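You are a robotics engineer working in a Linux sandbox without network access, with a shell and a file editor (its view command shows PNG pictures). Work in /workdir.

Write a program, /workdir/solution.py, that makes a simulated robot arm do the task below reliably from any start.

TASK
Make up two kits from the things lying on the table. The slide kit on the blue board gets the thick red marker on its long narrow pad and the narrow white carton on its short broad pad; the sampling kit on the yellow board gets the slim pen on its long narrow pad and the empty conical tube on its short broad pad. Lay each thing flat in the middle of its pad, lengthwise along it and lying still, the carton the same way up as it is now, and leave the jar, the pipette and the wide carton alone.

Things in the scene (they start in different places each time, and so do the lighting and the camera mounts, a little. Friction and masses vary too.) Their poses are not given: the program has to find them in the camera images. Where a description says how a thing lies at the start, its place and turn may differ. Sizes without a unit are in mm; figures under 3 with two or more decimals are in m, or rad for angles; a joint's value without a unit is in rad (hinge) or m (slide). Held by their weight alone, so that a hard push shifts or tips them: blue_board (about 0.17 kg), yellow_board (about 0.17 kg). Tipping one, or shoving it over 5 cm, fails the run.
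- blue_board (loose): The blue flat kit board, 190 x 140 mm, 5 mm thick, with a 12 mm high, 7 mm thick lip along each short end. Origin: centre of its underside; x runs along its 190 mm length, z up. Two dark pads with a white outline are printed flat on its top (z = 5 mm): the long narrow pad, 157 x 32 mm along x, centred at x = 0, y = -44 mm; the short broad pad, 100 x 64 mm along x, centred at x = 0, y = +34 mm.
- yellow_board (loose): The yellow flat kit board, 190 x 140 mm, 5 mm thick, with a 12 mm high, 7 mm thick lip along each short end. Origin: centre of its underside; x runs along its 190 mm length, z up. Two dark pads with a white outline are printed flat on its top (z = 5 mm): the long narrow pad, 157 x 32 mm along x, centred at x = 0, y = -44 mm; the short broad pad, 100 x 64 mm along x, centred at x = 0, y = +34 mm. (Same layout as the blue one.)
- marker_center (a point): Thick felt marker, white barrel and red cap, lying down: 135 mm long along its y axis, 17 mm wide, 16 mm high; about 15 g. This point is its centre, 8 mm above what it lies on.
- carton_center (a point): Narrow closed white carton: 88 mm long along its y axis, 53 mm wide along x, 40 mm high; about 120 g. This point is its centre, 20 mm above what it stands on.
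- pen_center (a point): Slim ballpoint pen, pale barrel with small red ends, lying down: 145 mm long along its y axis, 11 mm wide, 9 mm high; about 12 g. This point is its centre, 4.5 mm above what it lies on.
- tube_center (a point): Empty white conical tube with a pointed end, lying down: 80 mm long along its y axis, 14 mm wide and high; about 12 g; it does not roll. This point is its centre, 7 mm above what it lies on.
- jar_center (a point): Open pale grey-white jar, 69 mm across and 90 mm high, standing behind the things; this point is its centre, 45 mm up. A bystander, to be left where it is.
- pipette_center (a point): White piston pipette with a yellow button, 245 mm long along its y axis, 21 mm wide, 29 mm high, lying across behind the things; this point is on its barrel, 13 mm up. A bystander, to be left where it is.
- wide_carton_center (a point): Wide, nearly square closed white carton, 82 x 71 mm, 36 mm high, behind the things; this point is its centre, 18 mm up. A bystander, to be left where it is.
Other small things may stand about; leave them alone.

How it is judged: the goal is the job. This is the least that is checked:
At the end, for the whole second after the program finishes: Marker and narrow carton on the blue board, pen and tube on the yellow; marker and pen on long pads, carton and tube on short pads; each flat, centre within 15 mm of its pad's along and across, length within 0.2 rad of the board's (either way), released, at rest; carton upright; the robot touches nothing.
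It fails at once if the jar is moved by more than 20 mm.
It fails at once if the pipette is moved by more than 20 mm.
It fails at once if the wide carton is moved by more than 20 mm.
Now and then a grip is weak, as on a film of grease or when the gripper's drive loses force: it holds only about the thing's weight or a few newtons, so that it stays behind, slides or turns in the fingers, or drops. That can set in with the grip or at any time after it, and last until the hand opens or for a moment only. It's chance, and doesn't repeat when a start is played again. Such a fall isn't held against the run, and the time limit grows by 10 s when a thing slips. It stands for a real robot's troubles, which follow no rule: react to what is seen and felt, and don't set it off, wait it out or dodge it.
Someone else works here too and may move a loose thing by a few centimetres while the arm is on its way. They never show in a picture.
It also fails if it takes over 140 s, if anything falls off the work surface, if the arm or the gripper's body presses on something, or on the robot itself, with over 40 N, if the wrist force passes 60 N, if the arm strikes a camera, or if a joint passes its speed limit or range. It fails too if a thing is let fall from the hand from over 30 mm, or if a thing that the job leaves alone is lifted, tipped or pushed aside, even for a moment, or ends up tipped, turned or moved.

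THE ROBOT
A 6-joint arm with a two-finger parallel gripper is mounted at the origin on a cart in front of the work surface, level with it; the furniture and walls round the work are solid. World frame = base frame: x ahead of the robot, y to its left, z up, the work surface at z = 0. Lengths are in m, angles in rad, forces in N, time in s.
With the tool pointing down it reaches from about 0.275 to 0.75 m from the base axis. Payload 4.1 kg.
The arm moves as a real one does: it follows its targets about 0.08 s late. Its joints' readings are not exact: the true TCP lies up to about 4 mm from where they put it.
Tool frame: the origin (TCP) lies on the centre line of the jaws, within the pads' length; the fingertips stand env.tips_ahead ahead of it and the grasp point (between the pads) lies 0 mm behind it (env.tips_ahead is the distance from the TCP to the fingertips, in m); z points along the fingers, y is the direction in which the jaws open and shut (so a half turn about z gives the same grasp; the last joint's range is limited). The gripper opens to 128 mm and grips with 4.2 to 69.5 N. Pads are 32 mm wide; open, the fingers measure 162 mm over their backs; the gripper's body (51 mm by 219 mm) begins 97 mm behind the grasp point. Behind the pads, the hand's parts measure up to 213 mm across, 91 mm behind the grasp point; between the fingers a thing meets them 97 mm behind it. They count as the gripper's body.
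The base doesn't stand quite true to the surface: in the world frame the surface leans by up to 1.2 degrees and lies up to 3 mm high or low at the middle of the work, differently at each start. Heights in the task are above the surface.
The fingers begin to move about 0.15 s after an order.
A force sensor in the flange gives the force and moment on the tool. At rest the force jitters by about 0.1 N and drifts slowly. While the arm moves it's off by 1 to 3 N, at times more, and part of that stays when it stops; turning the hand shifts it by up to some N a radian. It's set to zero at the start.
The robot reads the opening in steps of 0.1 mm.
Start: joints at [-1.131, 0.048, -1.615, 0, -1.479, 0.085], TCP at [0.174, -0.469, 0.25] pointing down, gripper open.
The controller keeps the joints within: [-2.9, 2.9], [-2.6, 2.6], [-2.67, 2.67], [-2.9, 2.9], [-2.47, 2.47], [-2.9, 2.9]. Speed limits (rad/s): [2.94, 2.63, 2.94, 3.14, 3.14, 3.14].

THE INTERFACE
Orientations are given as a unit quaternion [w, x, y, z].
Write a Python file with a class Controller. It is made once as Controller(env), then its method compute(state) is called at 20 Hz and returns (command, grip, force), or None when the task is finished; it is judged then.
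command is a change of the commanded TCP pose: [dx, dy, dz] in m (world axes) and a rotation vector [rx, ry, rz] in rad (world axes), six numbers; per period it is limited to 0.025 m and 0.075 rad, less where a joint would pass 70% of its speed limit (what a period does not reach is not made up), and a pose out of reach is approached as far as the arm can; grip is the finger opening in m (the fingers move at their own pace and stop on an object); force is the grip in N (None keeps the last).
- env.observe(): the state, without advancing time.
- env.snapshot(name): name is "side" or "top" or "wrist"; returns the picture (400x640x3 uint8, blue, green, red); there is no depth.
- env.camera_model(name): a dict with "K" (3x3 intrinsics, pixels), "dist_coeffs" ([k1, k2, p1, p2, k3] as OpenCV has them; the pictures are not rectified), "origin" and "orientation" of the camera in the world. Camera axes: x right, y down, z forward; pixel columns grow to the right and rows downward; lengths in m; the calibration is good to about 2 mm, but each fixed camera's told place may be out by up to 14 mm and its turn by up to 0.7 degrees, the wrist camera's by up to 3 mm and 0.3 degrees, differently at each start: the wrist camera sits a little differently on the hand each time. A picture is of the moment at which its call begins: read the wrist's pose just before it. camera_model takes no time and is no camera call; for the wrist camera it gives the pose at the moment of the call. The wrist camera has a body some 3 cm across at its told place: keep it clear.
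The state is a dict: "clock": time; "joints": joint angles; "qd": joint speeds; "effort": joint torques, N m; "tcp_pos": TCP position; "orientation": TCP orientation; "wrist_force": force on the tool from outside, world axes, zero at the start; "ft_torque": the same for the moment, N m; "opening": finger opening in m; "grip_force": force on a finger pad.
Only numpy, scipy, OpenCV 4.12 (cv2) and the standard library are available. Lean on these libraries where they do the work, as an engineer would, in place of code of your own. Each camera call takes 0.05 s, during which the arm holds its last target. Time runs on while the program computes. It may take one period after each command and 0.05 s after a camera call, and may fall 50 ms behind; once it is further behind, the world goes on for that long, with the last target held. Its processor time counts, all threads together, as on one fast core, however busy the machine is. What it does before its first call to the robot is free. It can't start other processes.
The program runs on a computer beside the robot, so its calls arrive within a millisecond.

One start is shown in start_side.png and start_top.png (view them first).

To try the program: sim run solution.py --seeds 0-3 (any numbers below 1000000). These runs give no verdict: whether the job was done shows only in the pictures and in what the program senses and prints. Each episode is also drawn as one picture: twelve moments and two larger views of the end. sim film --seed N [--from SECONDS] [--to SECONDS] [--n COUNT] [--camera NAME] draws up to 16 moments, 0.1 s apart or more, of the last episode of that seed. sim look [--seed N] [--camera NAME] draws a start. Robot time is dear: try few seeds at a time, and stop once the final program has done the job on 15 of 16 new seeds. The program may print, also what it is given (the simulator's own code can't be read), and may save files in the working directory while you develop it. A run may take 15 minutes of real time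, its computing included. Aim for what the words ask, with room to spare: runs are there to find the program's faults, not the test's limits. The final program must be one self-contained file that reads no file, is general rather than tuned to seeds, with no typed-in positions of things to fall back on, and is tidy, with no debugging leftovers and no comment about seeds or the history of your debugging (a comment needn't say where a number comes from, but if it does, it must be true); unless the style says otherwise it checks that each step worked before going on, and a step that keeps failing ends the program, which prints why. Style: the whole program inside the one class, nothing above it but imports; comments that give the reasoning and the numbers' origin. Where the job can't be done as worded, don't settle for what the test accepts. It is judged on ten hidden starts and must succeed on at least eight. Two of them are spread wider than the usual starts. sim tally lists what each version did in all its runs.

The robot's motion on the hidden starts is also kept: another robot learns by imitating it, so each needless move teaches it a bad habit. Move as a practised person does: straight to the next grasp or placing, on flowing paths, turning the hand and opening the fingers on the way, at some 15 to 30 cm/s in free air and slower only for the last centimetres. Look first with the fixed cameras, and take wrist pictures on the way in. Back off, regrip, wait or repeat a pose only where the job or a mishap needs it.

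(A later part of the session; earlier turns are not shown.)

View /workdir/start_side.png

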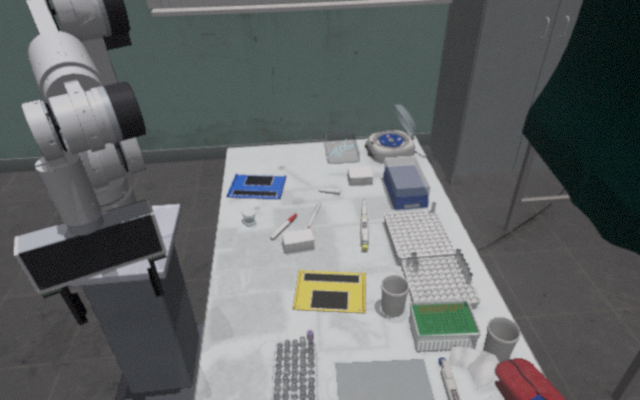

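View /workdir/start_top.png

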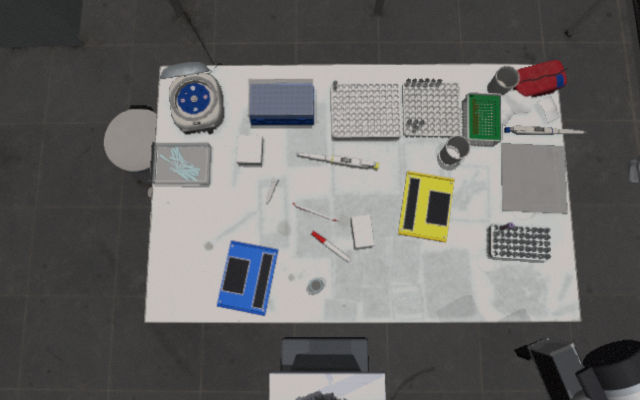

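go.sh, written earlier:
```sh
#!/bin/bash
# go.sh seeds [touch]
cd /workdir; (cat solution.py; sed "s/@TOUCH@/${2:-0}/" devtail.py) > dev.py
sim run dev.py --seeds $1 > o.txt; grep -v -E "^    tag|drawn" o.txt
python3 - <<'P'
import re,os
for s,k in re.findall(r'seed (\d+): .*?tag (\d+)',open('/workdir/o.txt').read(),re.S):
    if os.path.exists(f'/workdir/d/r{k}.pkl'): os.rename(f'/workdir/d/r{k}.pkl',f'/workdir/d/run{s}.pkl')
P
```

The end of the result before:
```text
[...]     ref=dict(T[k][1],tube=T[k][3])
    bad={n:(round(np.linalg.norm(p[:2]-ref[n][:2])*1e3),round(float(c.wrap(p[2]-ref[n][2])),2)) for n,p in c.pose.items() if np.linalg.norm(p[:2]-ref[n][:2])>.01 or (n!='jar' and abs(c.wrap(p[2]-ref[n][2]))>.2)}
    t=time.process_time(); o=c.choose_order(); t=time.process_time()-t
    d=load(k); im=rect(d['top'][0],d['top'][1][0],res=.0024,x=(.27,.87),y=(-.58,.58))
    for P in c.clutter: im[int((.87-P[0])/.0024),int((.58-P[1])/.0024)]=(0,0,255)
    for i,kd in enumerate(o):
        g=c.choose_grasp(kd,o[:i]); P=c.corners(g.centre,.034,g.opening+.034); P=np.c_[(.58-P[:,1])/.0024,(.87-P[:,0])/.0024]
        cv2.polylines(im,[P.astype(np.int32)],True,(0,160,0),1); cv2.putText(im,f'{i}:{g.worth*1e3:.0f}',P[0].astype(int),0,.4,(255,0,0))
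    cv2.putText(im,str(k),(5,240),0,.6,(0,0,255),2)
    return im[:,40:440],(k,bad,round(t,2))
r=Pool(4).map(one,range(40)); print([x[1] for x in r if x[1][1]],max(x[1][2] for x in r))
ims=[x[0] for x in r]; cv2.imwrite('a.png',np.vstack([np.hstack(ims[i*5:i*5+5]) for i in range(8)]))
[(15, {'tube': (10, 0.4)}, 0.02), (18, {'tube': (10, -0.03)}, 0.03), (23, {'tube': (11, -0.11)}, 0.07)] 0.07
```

```bash
cd /workdir && ./go.sh 203 | grep -E "seed|s:|placed|Both|Stop"; md5sum solution.py; sim run solution.py --seeds 300-303
```

```text
seed 203: ran (33.47 s, 1.82 s of it while the program computed)
  peaks (forces smoothed over 0.04 s; joint_speed as a share of its limit): {'wrist_N': 19.77, 'joint_speed': 0.52}; upsets: ['marker was moved 23 mm at 7.2 s']
       placed carton [2.3 2.6] -0.0
       placed marker [ 1. -3.] -0.018
       placed tube [-8.7  2.5] 0.0
       placed pen [-0.  2.] -0.017
    Both kits are made up.
5cf81f44866222a9f298523c1e6d356c  solution.py
seed 300: ran (32.4 s, 1.6 s of it while the program computed)
  peaks (forces smoothed over 0.04 s; joint_speed as a share of its limit): {'wrist_N': 16.89, 'joint_speed': 0.46}; upsets: ['marker was moved 15 mm at 3.2 s']
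  printed:
    Both kits are made up.
seed 301: ran (33.41 s, 1.66 s of it while the program computed)
  peaks (forces smoothed over 0.04 s; joint_speed as a share of its limit): {'wrist_N': 12.3, 'joint_speed': 0.57}; upsets: ['marker was moved 23 mm at 3.9 s']
  printed:
    Both kits are made up.
seed 302: ran (32.79 s, 2.19 s of it while the program computed)
  peaks (forces smoothed over 0.04 s; joint_speed as a share of its limit): {'wrist_N': 17.51, 'joint_speed': 0.53}; upsets: ['marker was moved 35 mm at 4.5 s']
  printed:
    Both kits are made up.
seed 303: ran (31.49 s, 1.64 s of it while the program computed)
  peaks (forces smoothed over 0.04 s; joint_speed as a share of its limit): {'wrist_N': 20.61, 'joint_speed': 0.31}
  printed:
    Both kits are made up.
seed 300 drawn, picture: /workdir/pics/film_98_300.png
seed 301 drawn, picture: /workdir/pics/film_98_301.png
seed 302 drawn, picture: /workdir/pics/film_98_302.png
seed 303 drawn, picture: /workdir/pics/film_98_303.png
4 run
```

```bash
cd /workdir && cat > ends.py <<'E'
import sys,subprocess,re,cv2,numpy as np
rows=[]
for s,T in [a.split(':') for a in sys.argv[1:]]:
    o=subprocess.run(f'sim film --seed {s} --from 0 --to {T} --n 2 --camera top',shell=True,capture_output=True,text=True).stdout
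    im=cv2.imread(re.search(r'/\S+png',o).group()); a,b=im[90:370,90:600],im[90:370,690:1200]
    d=cv2.absdiff(a,b)*np.uint8(1); d=cv2.convertScaleAbs(d,alpha=3)
    r=np.hstack([cv2.resize(x,None,fx=f,fy=f,interpolation=cv2.INTER_CUBIC) for x,f in ((b,1.8),(d,1.8))]); cv2.putText(r,s,(5,25),0,.9,(0,255,255),2); rows.append(r)
cv2.imwrite('a.png',np.vstack(rows))
E
python3 ends.py 300:33 301:34 302:33 303:32
```

View /workdir/a.png

View /workdir/pics/film_98_300.png

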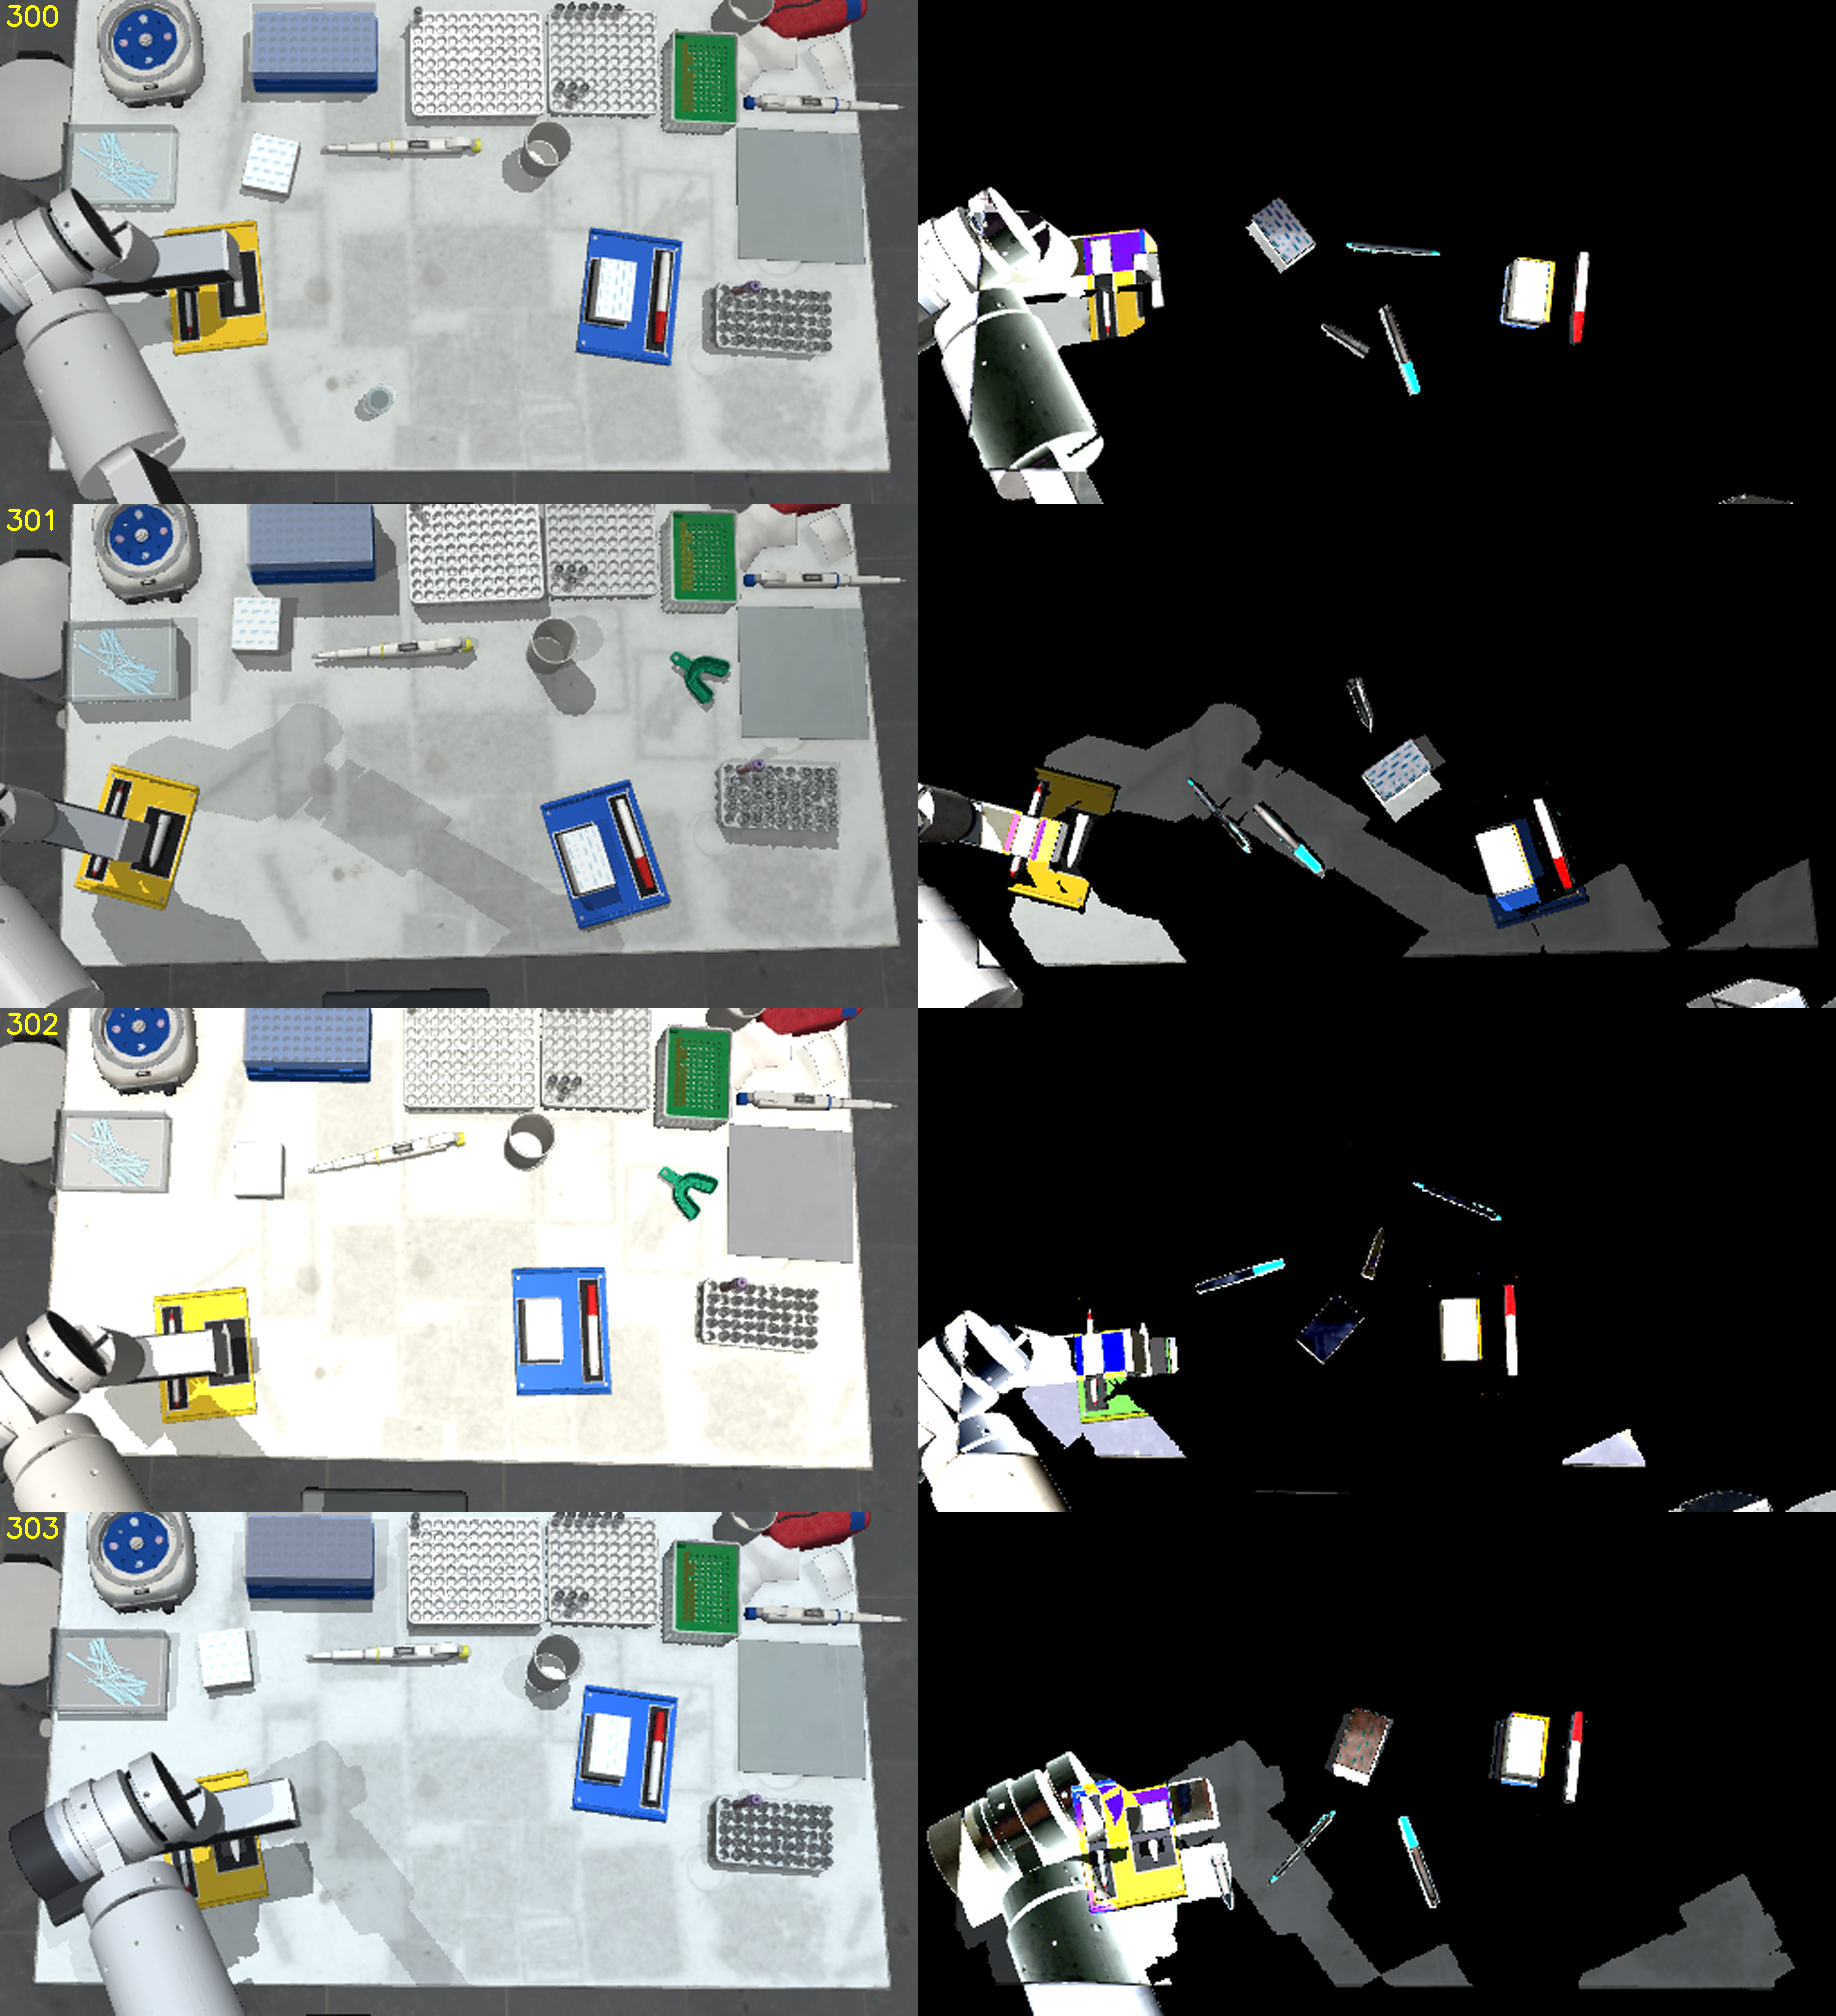

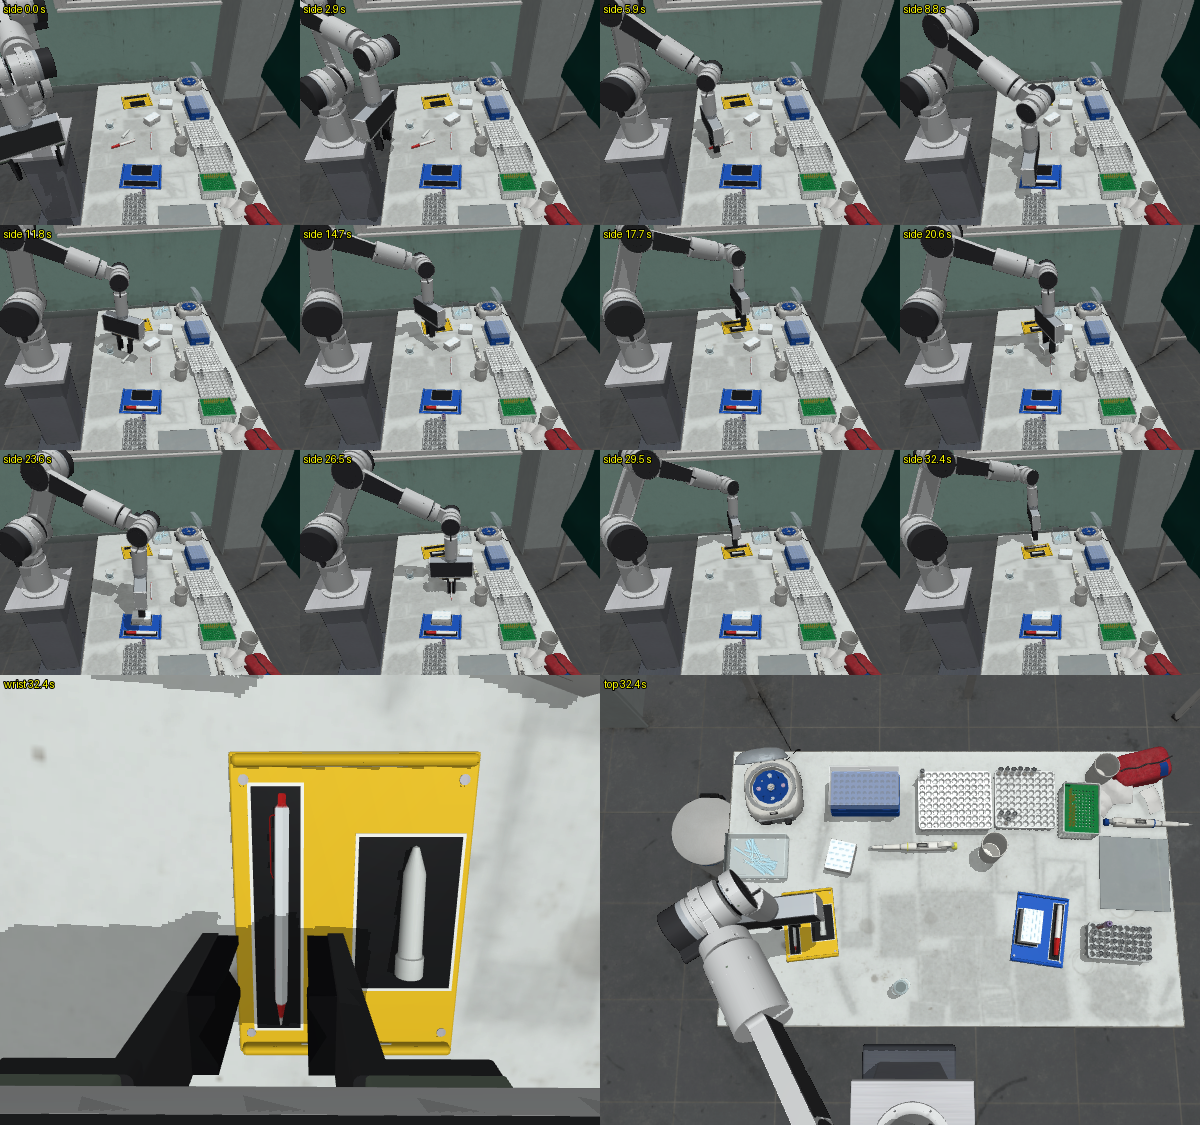

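```bash
cd /workdir && sim run solution.py --seeds 304-309 | tee f2.txt
```

```text
seed 304: ran (31.56 s, 1.66 s of it while the program computed)
  peaks (forces smoothed over 0.04 s; joint_speed as a share of its limit): {'wrist_N': 18.76, 'joint_speed': 0.5}
  printed:
    Both kits are made up.
seed 305: ran (35.46 s, 1.66 s of it while the program computed)
  peaks (forces smoothed over 0.04 s; joint_speed as a share of its limit): {'wrist_N': 12.96, 'joint_speed': 0.58}; upsets: ['marker was moved 32 mm at 3.8 s']
  printed:
    Both kits are made up.
seed 306: ran (28.79 s, 1.79 s of it while the program computed)
  peaks (forces smoothed over 0.04 s; joint_speed as a share of its limit): {'wrist_N': 6.43, 'joint_speed': 0.58}; upsets: ['marker was moved 31 mm at 4.1 s']
  printed:
    13.8 s: the wrist camera does not find the tube
    16.2 s: the wrist camera does not find the tube
    18.5 s: the wrist camera does not find the tube
    25.6 s: the wrist camera does not find the tube
    27.4 s: the wrist camera does not find the tube
    Stopping: the tube failed 5 times, in the end because the wrist camera does not find the tube.
seed 307: ran (35.05 s, 1.65 s of it while the program computed)
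  peaks (forces smoothed over 0.04 s; joint_speed as a share of its limit): {'wrist_N': 20.1, 'joint_speed': 0.58}
  printed:
    27.1 s: the grip on the tube is weak
    Both kits are made up.
seed 308: ran (35.18 s, 1.57 s of it while the program computed)
  peaks (forces smoothed over 0.04 s; joint_speed as a share of its limit): {'wrist_N': 22.33, 'joint_speed': 0.34}; upsets: ['marker was moved 21 mm at 3.3 s']
  printed:
    27.2 s: the grip on the tube is weak
    Both kits are made up.
seed 309: ran (30.61 s, 1.56 s of it while the program computed)
  peaks (forces smoothed over 0.04 s; joint_speed as a share of its limit): {'wrist_N': 5.26, 'joint_speed': 0.44}
  printed:
    Both kits are made up.
seed 304 drawn, picture: /workdir/pics/film_104_304.png
seed 305 drawn, picture: /workdir/pics/film_104_305.png
seed 306 drawn, picture: /workdir/pics/film_104_306.png
seed 307 drawn, picture: /workdir/pics/film_104_307.png
seed 308 drawn, picture: /workdir/pics/film_104_308.png
seed 309 drawn, picture: /workdir/pics/film_104_309.png
6 run
```

```bash
cd /workdir && ./go.sh 306 | head -40; python3 show.py 306 0 30; python3 -c "
import pickle,numpy as np,cv2
L=pickle.load(open('d/run306.pkl','rb'))
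for k,v in L['rough'].items(): print(k,v.round(3))
for s in L['sights']:
    if s['kind'] in('tube',): print(round(s['t'],2),s['i'],s['kind'],s['ok'],round(s['score'],2),s['guess'].round(3),s['raw'].round(3))
cv2.imwrite('a1.png',np.vstack([cv2.resize(L['pics'][i][2],(1600,1000),interpolation=cv2.INTER_CUBIC) for i in (1,2)]))
"
```

View /workdir/a.png

View /workdir/a1.png

```text
seed 306: ran (28.77 s, 1.88 s of it while the program computed)
  peaks (forces smoothed over 0.04 s; joint_speed as a share of its limit): {'wrist_N': 7.64, 'joint_speed': 0.58}; upsets: ['marker was moved 31 mm at 4.1 s']
  printed:
    5.22 at carton touched=False xy=[0.481 0.014] yaw=-0.86 tips-table=13.34 sig=3.13
       grip 52.9 F=18.0 [0.    0.    0.015] worth 20
    8.87 at blue touched=True xy=[ 0.548 -0.287] yaw=0.21 tips-table=12.89 sig=0.92
       placed carton [ 2. -2.] 0.0
    13.9 s: the wrist camera does not find the tube
    16.3 s: the wrist camera does not find the tube
    18.6 s: the wrist camera does not find the tube
    25.6 s: the wrist camera does not find the tube
    27.4 s: the wrist camera does not find the tube
    Stopping: the tube failed 5 times, in the end because the wrist camera does not find the tube.
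1 run
blue [ 0.563 -0.311  0.196]
yellow [0.424 0.347 2.865]
marker [0.536 0.244 1.134]
jar [ 0.731 -0.208 -1.541]
pen [ 0.594 -0.012  1.488]
pipette [ 0.781 -0.02   4.684]
carton [ 0.491  0.02  -0.862]
wide carton [0.74  0.268 0.114]
tube [ 0.68  -0.054 -1.225]
10.37 9 tube True 0.58 [ 0.67  -0.061 -1.225] [ 0.681 -0.062  1.916]
10.92 10 tube True 0.57 [ 0.681 -0.062  1.916] [ 0.676 -0.05   1.976]
11.27 11 tube False 0.47 [ 0.676 -0.05   1.976] [ 0.68  -0.061  1.916]
11.72 12 tube False 0.34 [ 0.676 -0.05   1.976] [ 0.687 -0.083  4.945]
12.17 13 tube True 0.48 [ 0.676 -0.05   1.976] [ 0.684 -0.074  5.005]
12.62 14 tube True 0.51 [ 0.684 -0.074  5.005] [ 0.676 -0.049  8.207]
13.07 15 tube False 0.41 [ 0.676 -0.049  8.207] [ 0.676 -0.097  8.087]
13.57 16 tube False 0.29 [ 0.676 -0.049  8.207] [ 7.0100e-01 -1.1000e-02  1.1747e+01]
14.47 17 tube True 0.88 [ 0.676 -0.049  8.207] [ 0.583 -0.022 14.062]
14.92 18 tube True 0.88 [ 0.583 -0.022 14.062] [ 0.584 -0.022 20.345]
15.37 19 tube False 0.33 [ 0.584 -0.022 20.345] [6.2000e-01 7.0000e-03 2.1886e+01]
15.82 20 tube False 0.25 [ 0.584 -0.022 20.345] [ 5.5400e-01 -6.0000e-03  2.2885e+01]
16.27 21 tube False 0.35 [ 0.584 -0.022 20.345] [6.2000e-01 8.0000e-03 2.1916e+01]
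16.77 22 tube True 0.51 [ 0.584 -0.022 20.345] [ 0.679 -0.062 20.72 ]
17.22 23 tube True 0.57 [ 0.679 -0.062 20.72 ] [ 0.678 -0.061 20.78 ]
17.67 24 tube False 0.42 [ 0.678 -0.061 20.78 ] [ 0.676 -0.099 20.668]
18.12 25 tube False 0.42 [ 0.678 -0.061 20.78 ] [ 0.661 -0.047 20.638]
18.57 26 tube False 0.42 [ 0.678 -0.061 20.78 ] [ 0.677 -0.101 20.638]
19.07 27 tube False 0.45 [ 0.678 -0.061 20.78 ] [ 0.674 -0.093 20.668]
24.07 30 tube True 0.54 [ 0.678 -0.065 -1.202] [ 0.691 -0.105 -1.345]
24.68 31 tube False 0.44 [ 0.691 -0.105 -1.345] [ 0.684 -0.07  -1.232]
25.12 32 tube False 0.4 [ 0.691 -0.105 -1.345] [ 0.676 -0.077 -1.007]
25.57 33 tube False 0.39 [ 0.691 -0.105 -1.345] [ 0.669 -0.071 -1.15 ]
26.07 34 tube True 0.49 [ 0.691 -0.105 -1.345] [ 0.753 -0.061  1.511]
26.52 35 tube False 0.31 [ 0.753 -0.061  1.511] [ 0.726 -0.097  3.254]
26.98 36 tube False 0.41 [ 0.753 -0.061  1.511] [ 0.794 -0.118  1.511]
27.43 37 tube False 0.42 [ 0.753 -0.061  1.511] [ 0.793 -0.117  1.481]
```

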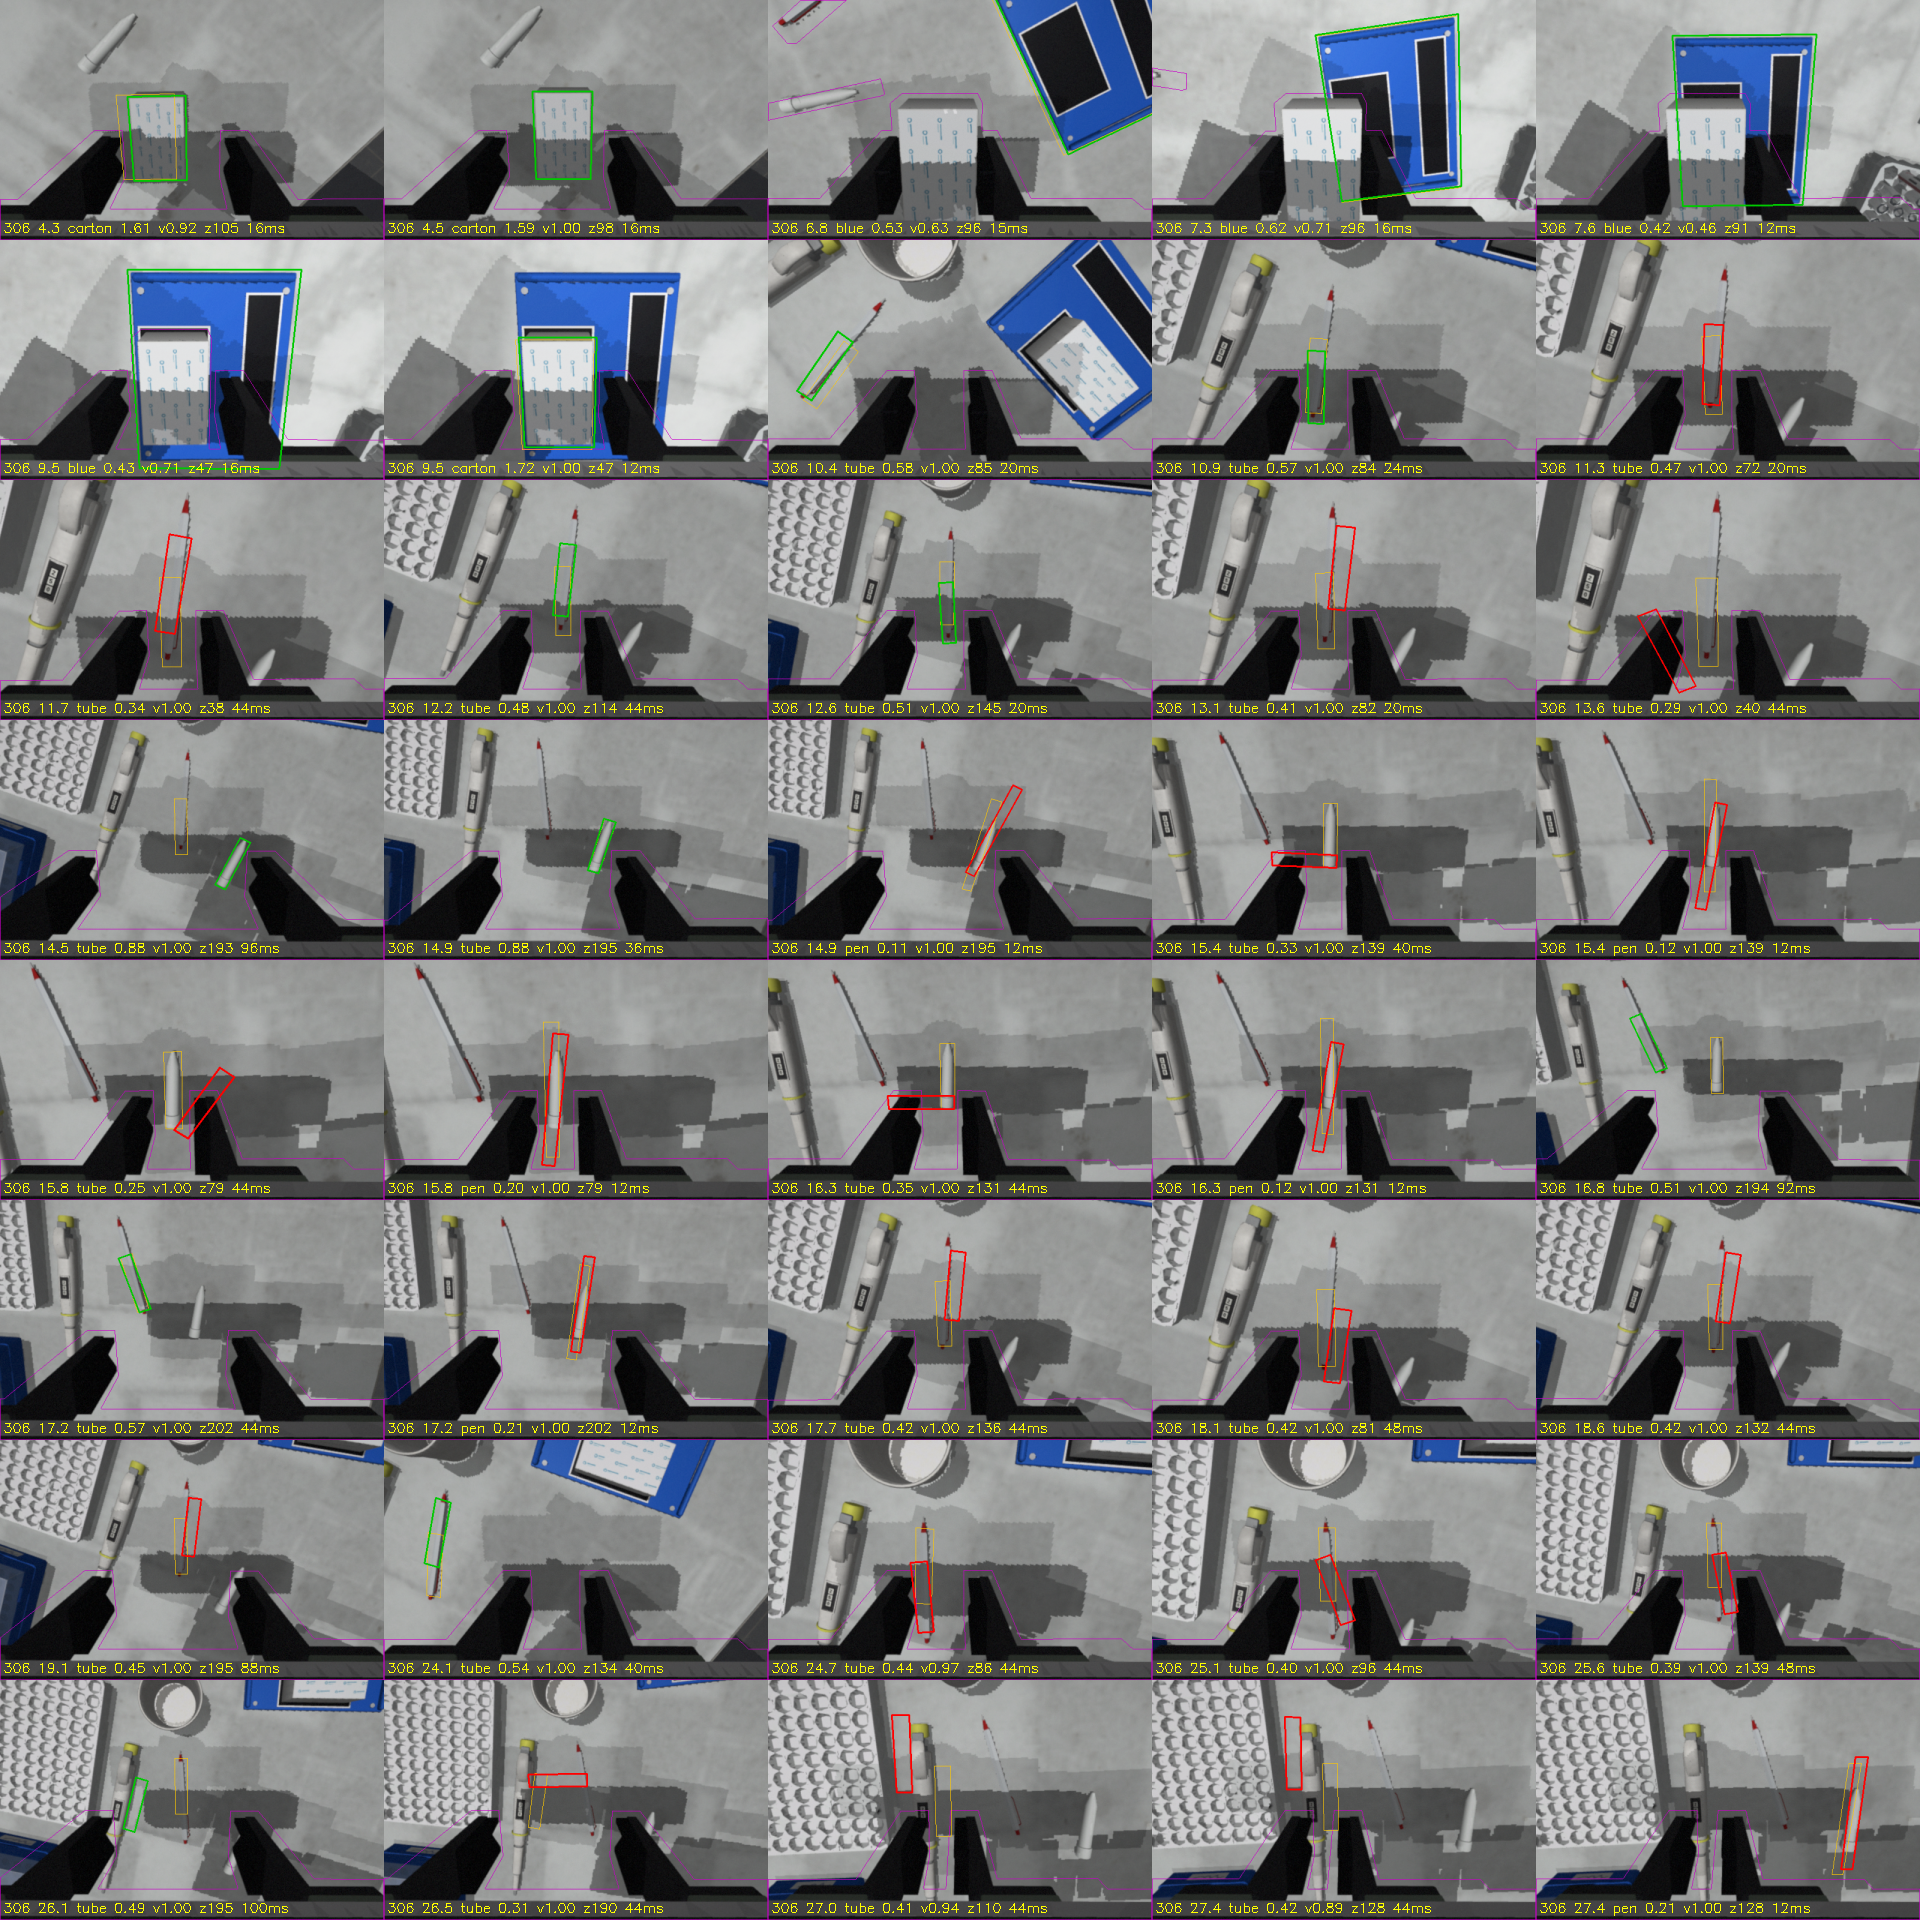

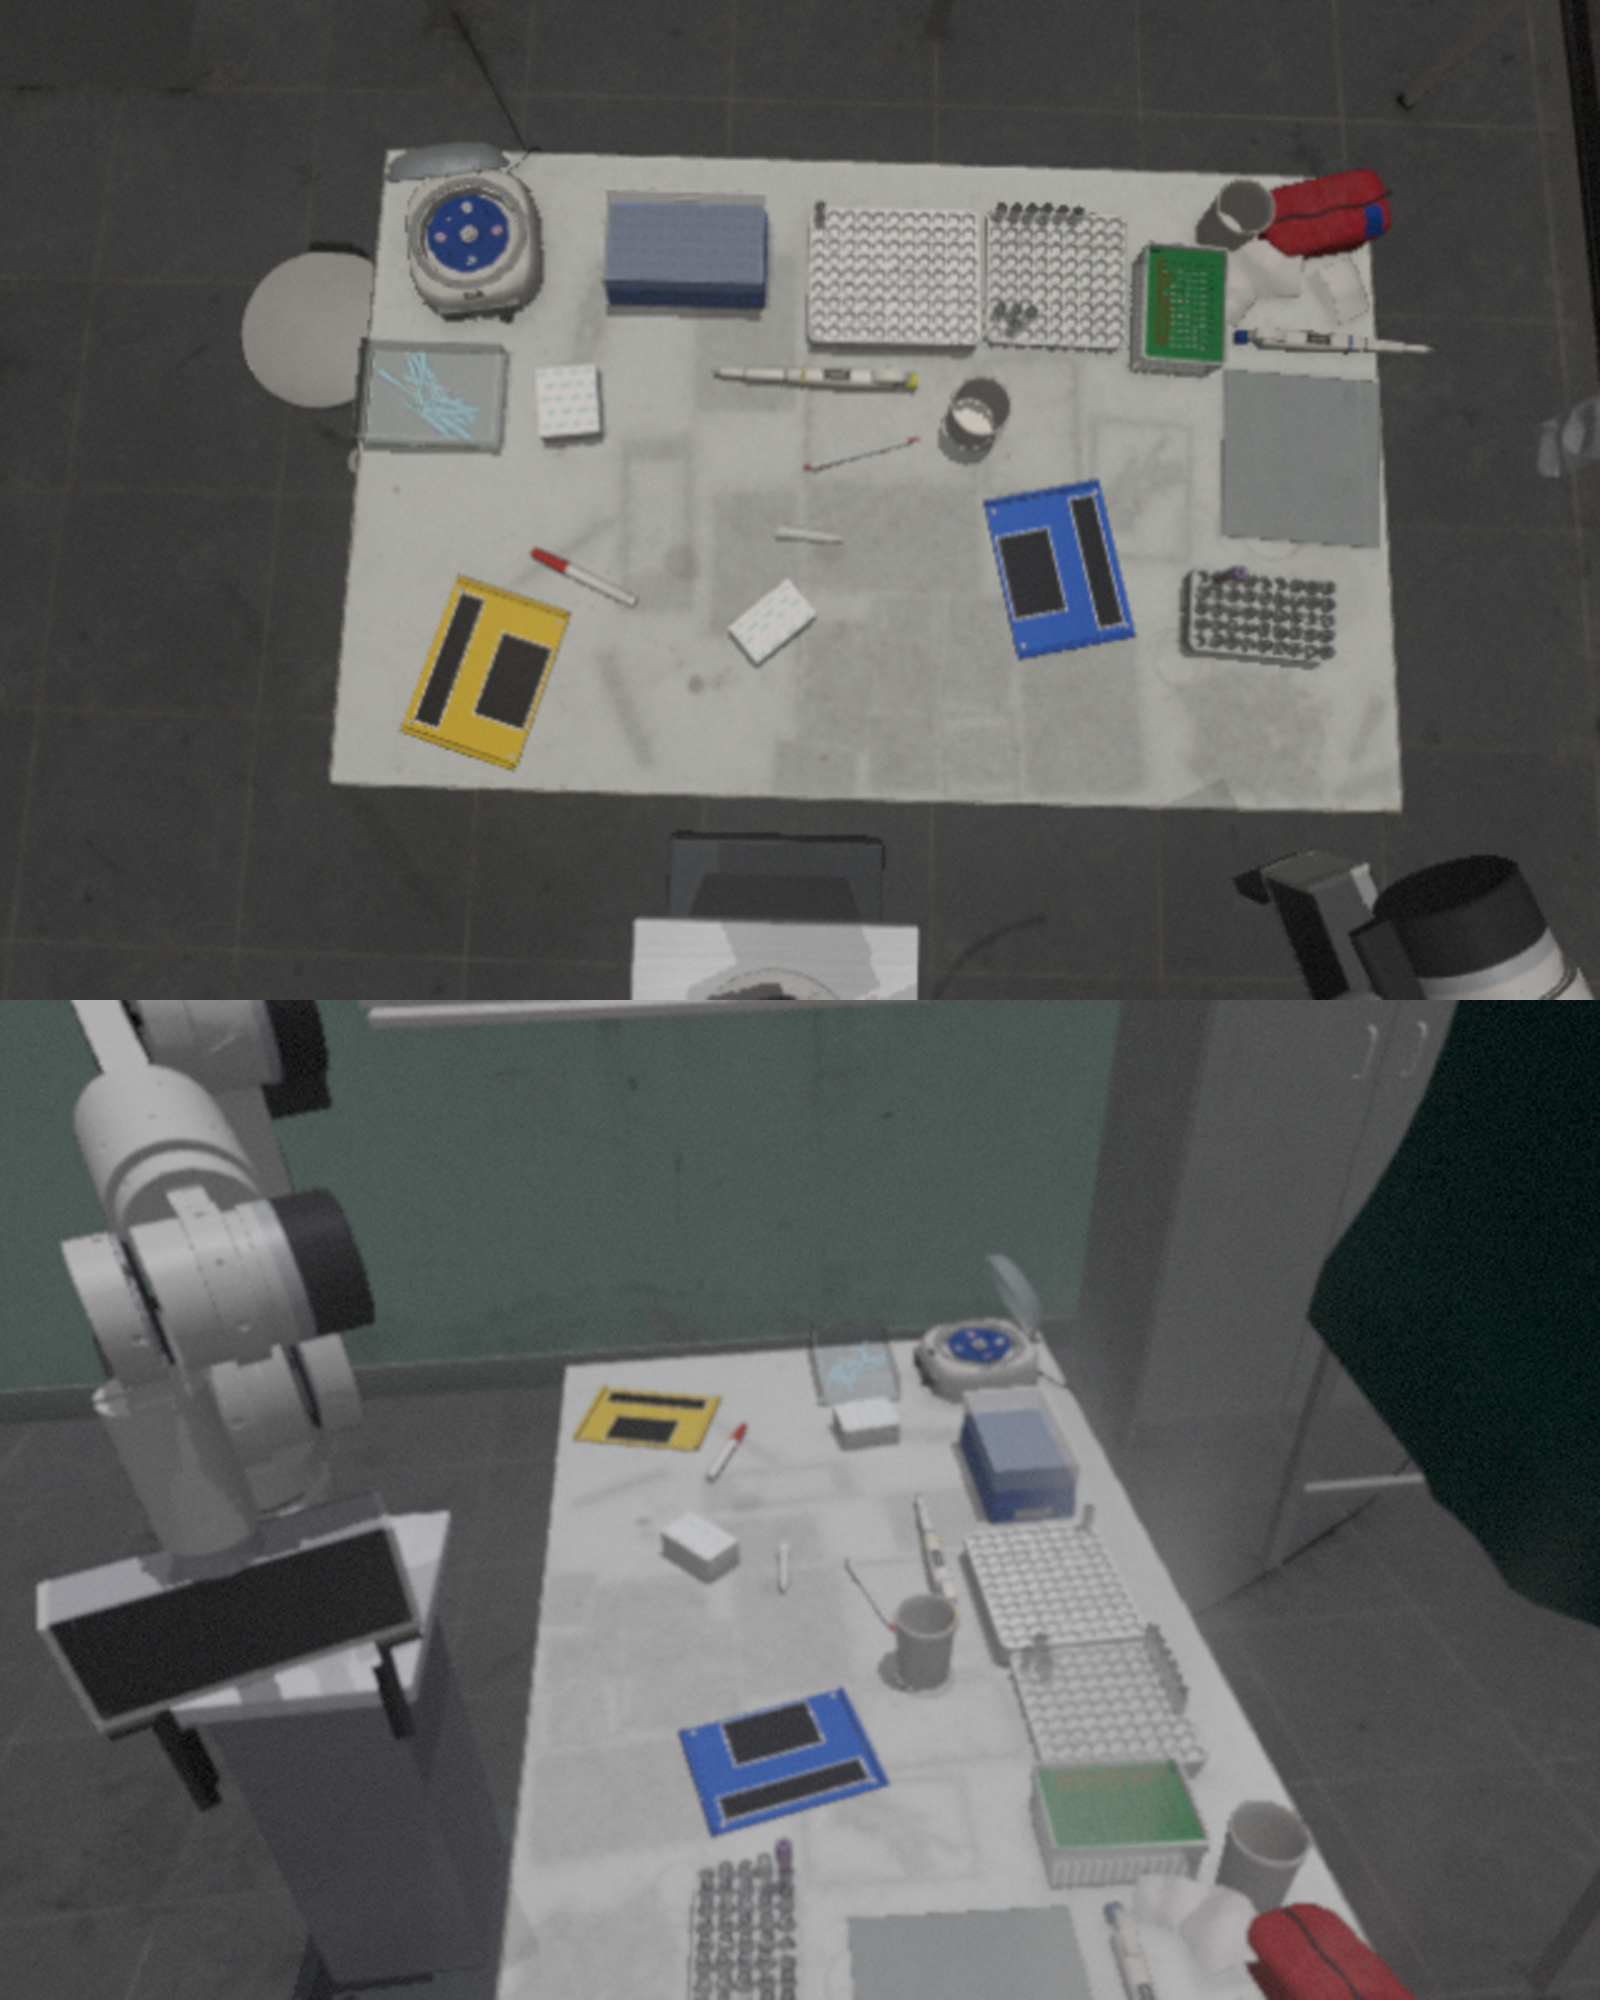

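```bash
cd /workdir && cat u.py | head -30; ls d | head -100 | tr '\n' ' '; cat grab*.py 2>/dev/null | head -30; ls *.py
```

```text
import pickle,cv2,numpy as np
from scipy.spatial.transform import Rotation as Rot
def R(q): return Rot.from_quat(q,scalar_first=True).as_matrix()
def proj(m,P):
    p=(P-m['origin'])@R(m['orientation']); x=p[...,:2]/p[...,2:]
    x=x*(1+m['dist_coeffs'][0]*(x**2).sum(-1,keepdims=True))
    return x*m['K'][0,0]+m['K'][:2,2]
def rect(m,im,z=0,res=.0015,x=(.2,.8),y=(-.55,.55)):
    X,Y=np.meshgrid(np.arange(x[1],x[0],-res),np.arange(y[1],y[0],-res),indexing='ij')
    uv=proj(m,np.dstack([X,Y,X*0+z])).astype(np.float32)
    return cv2.remap(im,uv,None,cv2.INTER_CUBIC)
def load(k): return pickle.load(open(f'/workdir/d/p{k}.pkl','rb'))
p0.pkl p1.pkl p10.pkl p11.pkl p12.pkl p13.pkl p14.pkl p15.pkl p16.pkl p17.pkl p18.pkl p19.pkl p2.pkl p20.pkl p21.pkl p22.pkl p23.pkl p24.pkl p25.pkl p26.pkl p27.pkl p28.pkl p29.pkl p3.pkl p30.pkl p31.pkl p32.pkl p33.pkl p34.pkl p35.pkl p36.pkl p37.pkl p38.pkl p39.pkl p4.pkl p5.pkl p6.pkl p7.pkl p8.pkl p9.pkl run0.pkl run1.pkl run10.pkl run100.pkl run101.pkl run102.pkl run103.pkl run11.pkl run12.pkl run13.pkl run14.pkl run15.pkl run150.pkl run151.pkl run152.pkl run16.pkl run2.pkl run20.pkl run200.pkl run203.pkl run22.pkl run23.pkl run24.pkl run25.pkl run26.pkl run3.pkl run306.pkl run32.pkl run38.pkl run4.pkl run5.pkl run6.pkl run7.pkl run8.pkl run9.pkl w0.pkl w1.pkl w2.pkl c2.py
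c3.py
c4.py
c5.py
c6.py
crops.py
dev.py
devtail.py
devtail0.py
e.py
ed.py
ends.py
hz.py
per.py
prev.py
probe.py
probe2.py
show.py
solution.py
t1.py
t10.py
t2.py
t3.py
t4.py
t9.py
u.py
v.py
```

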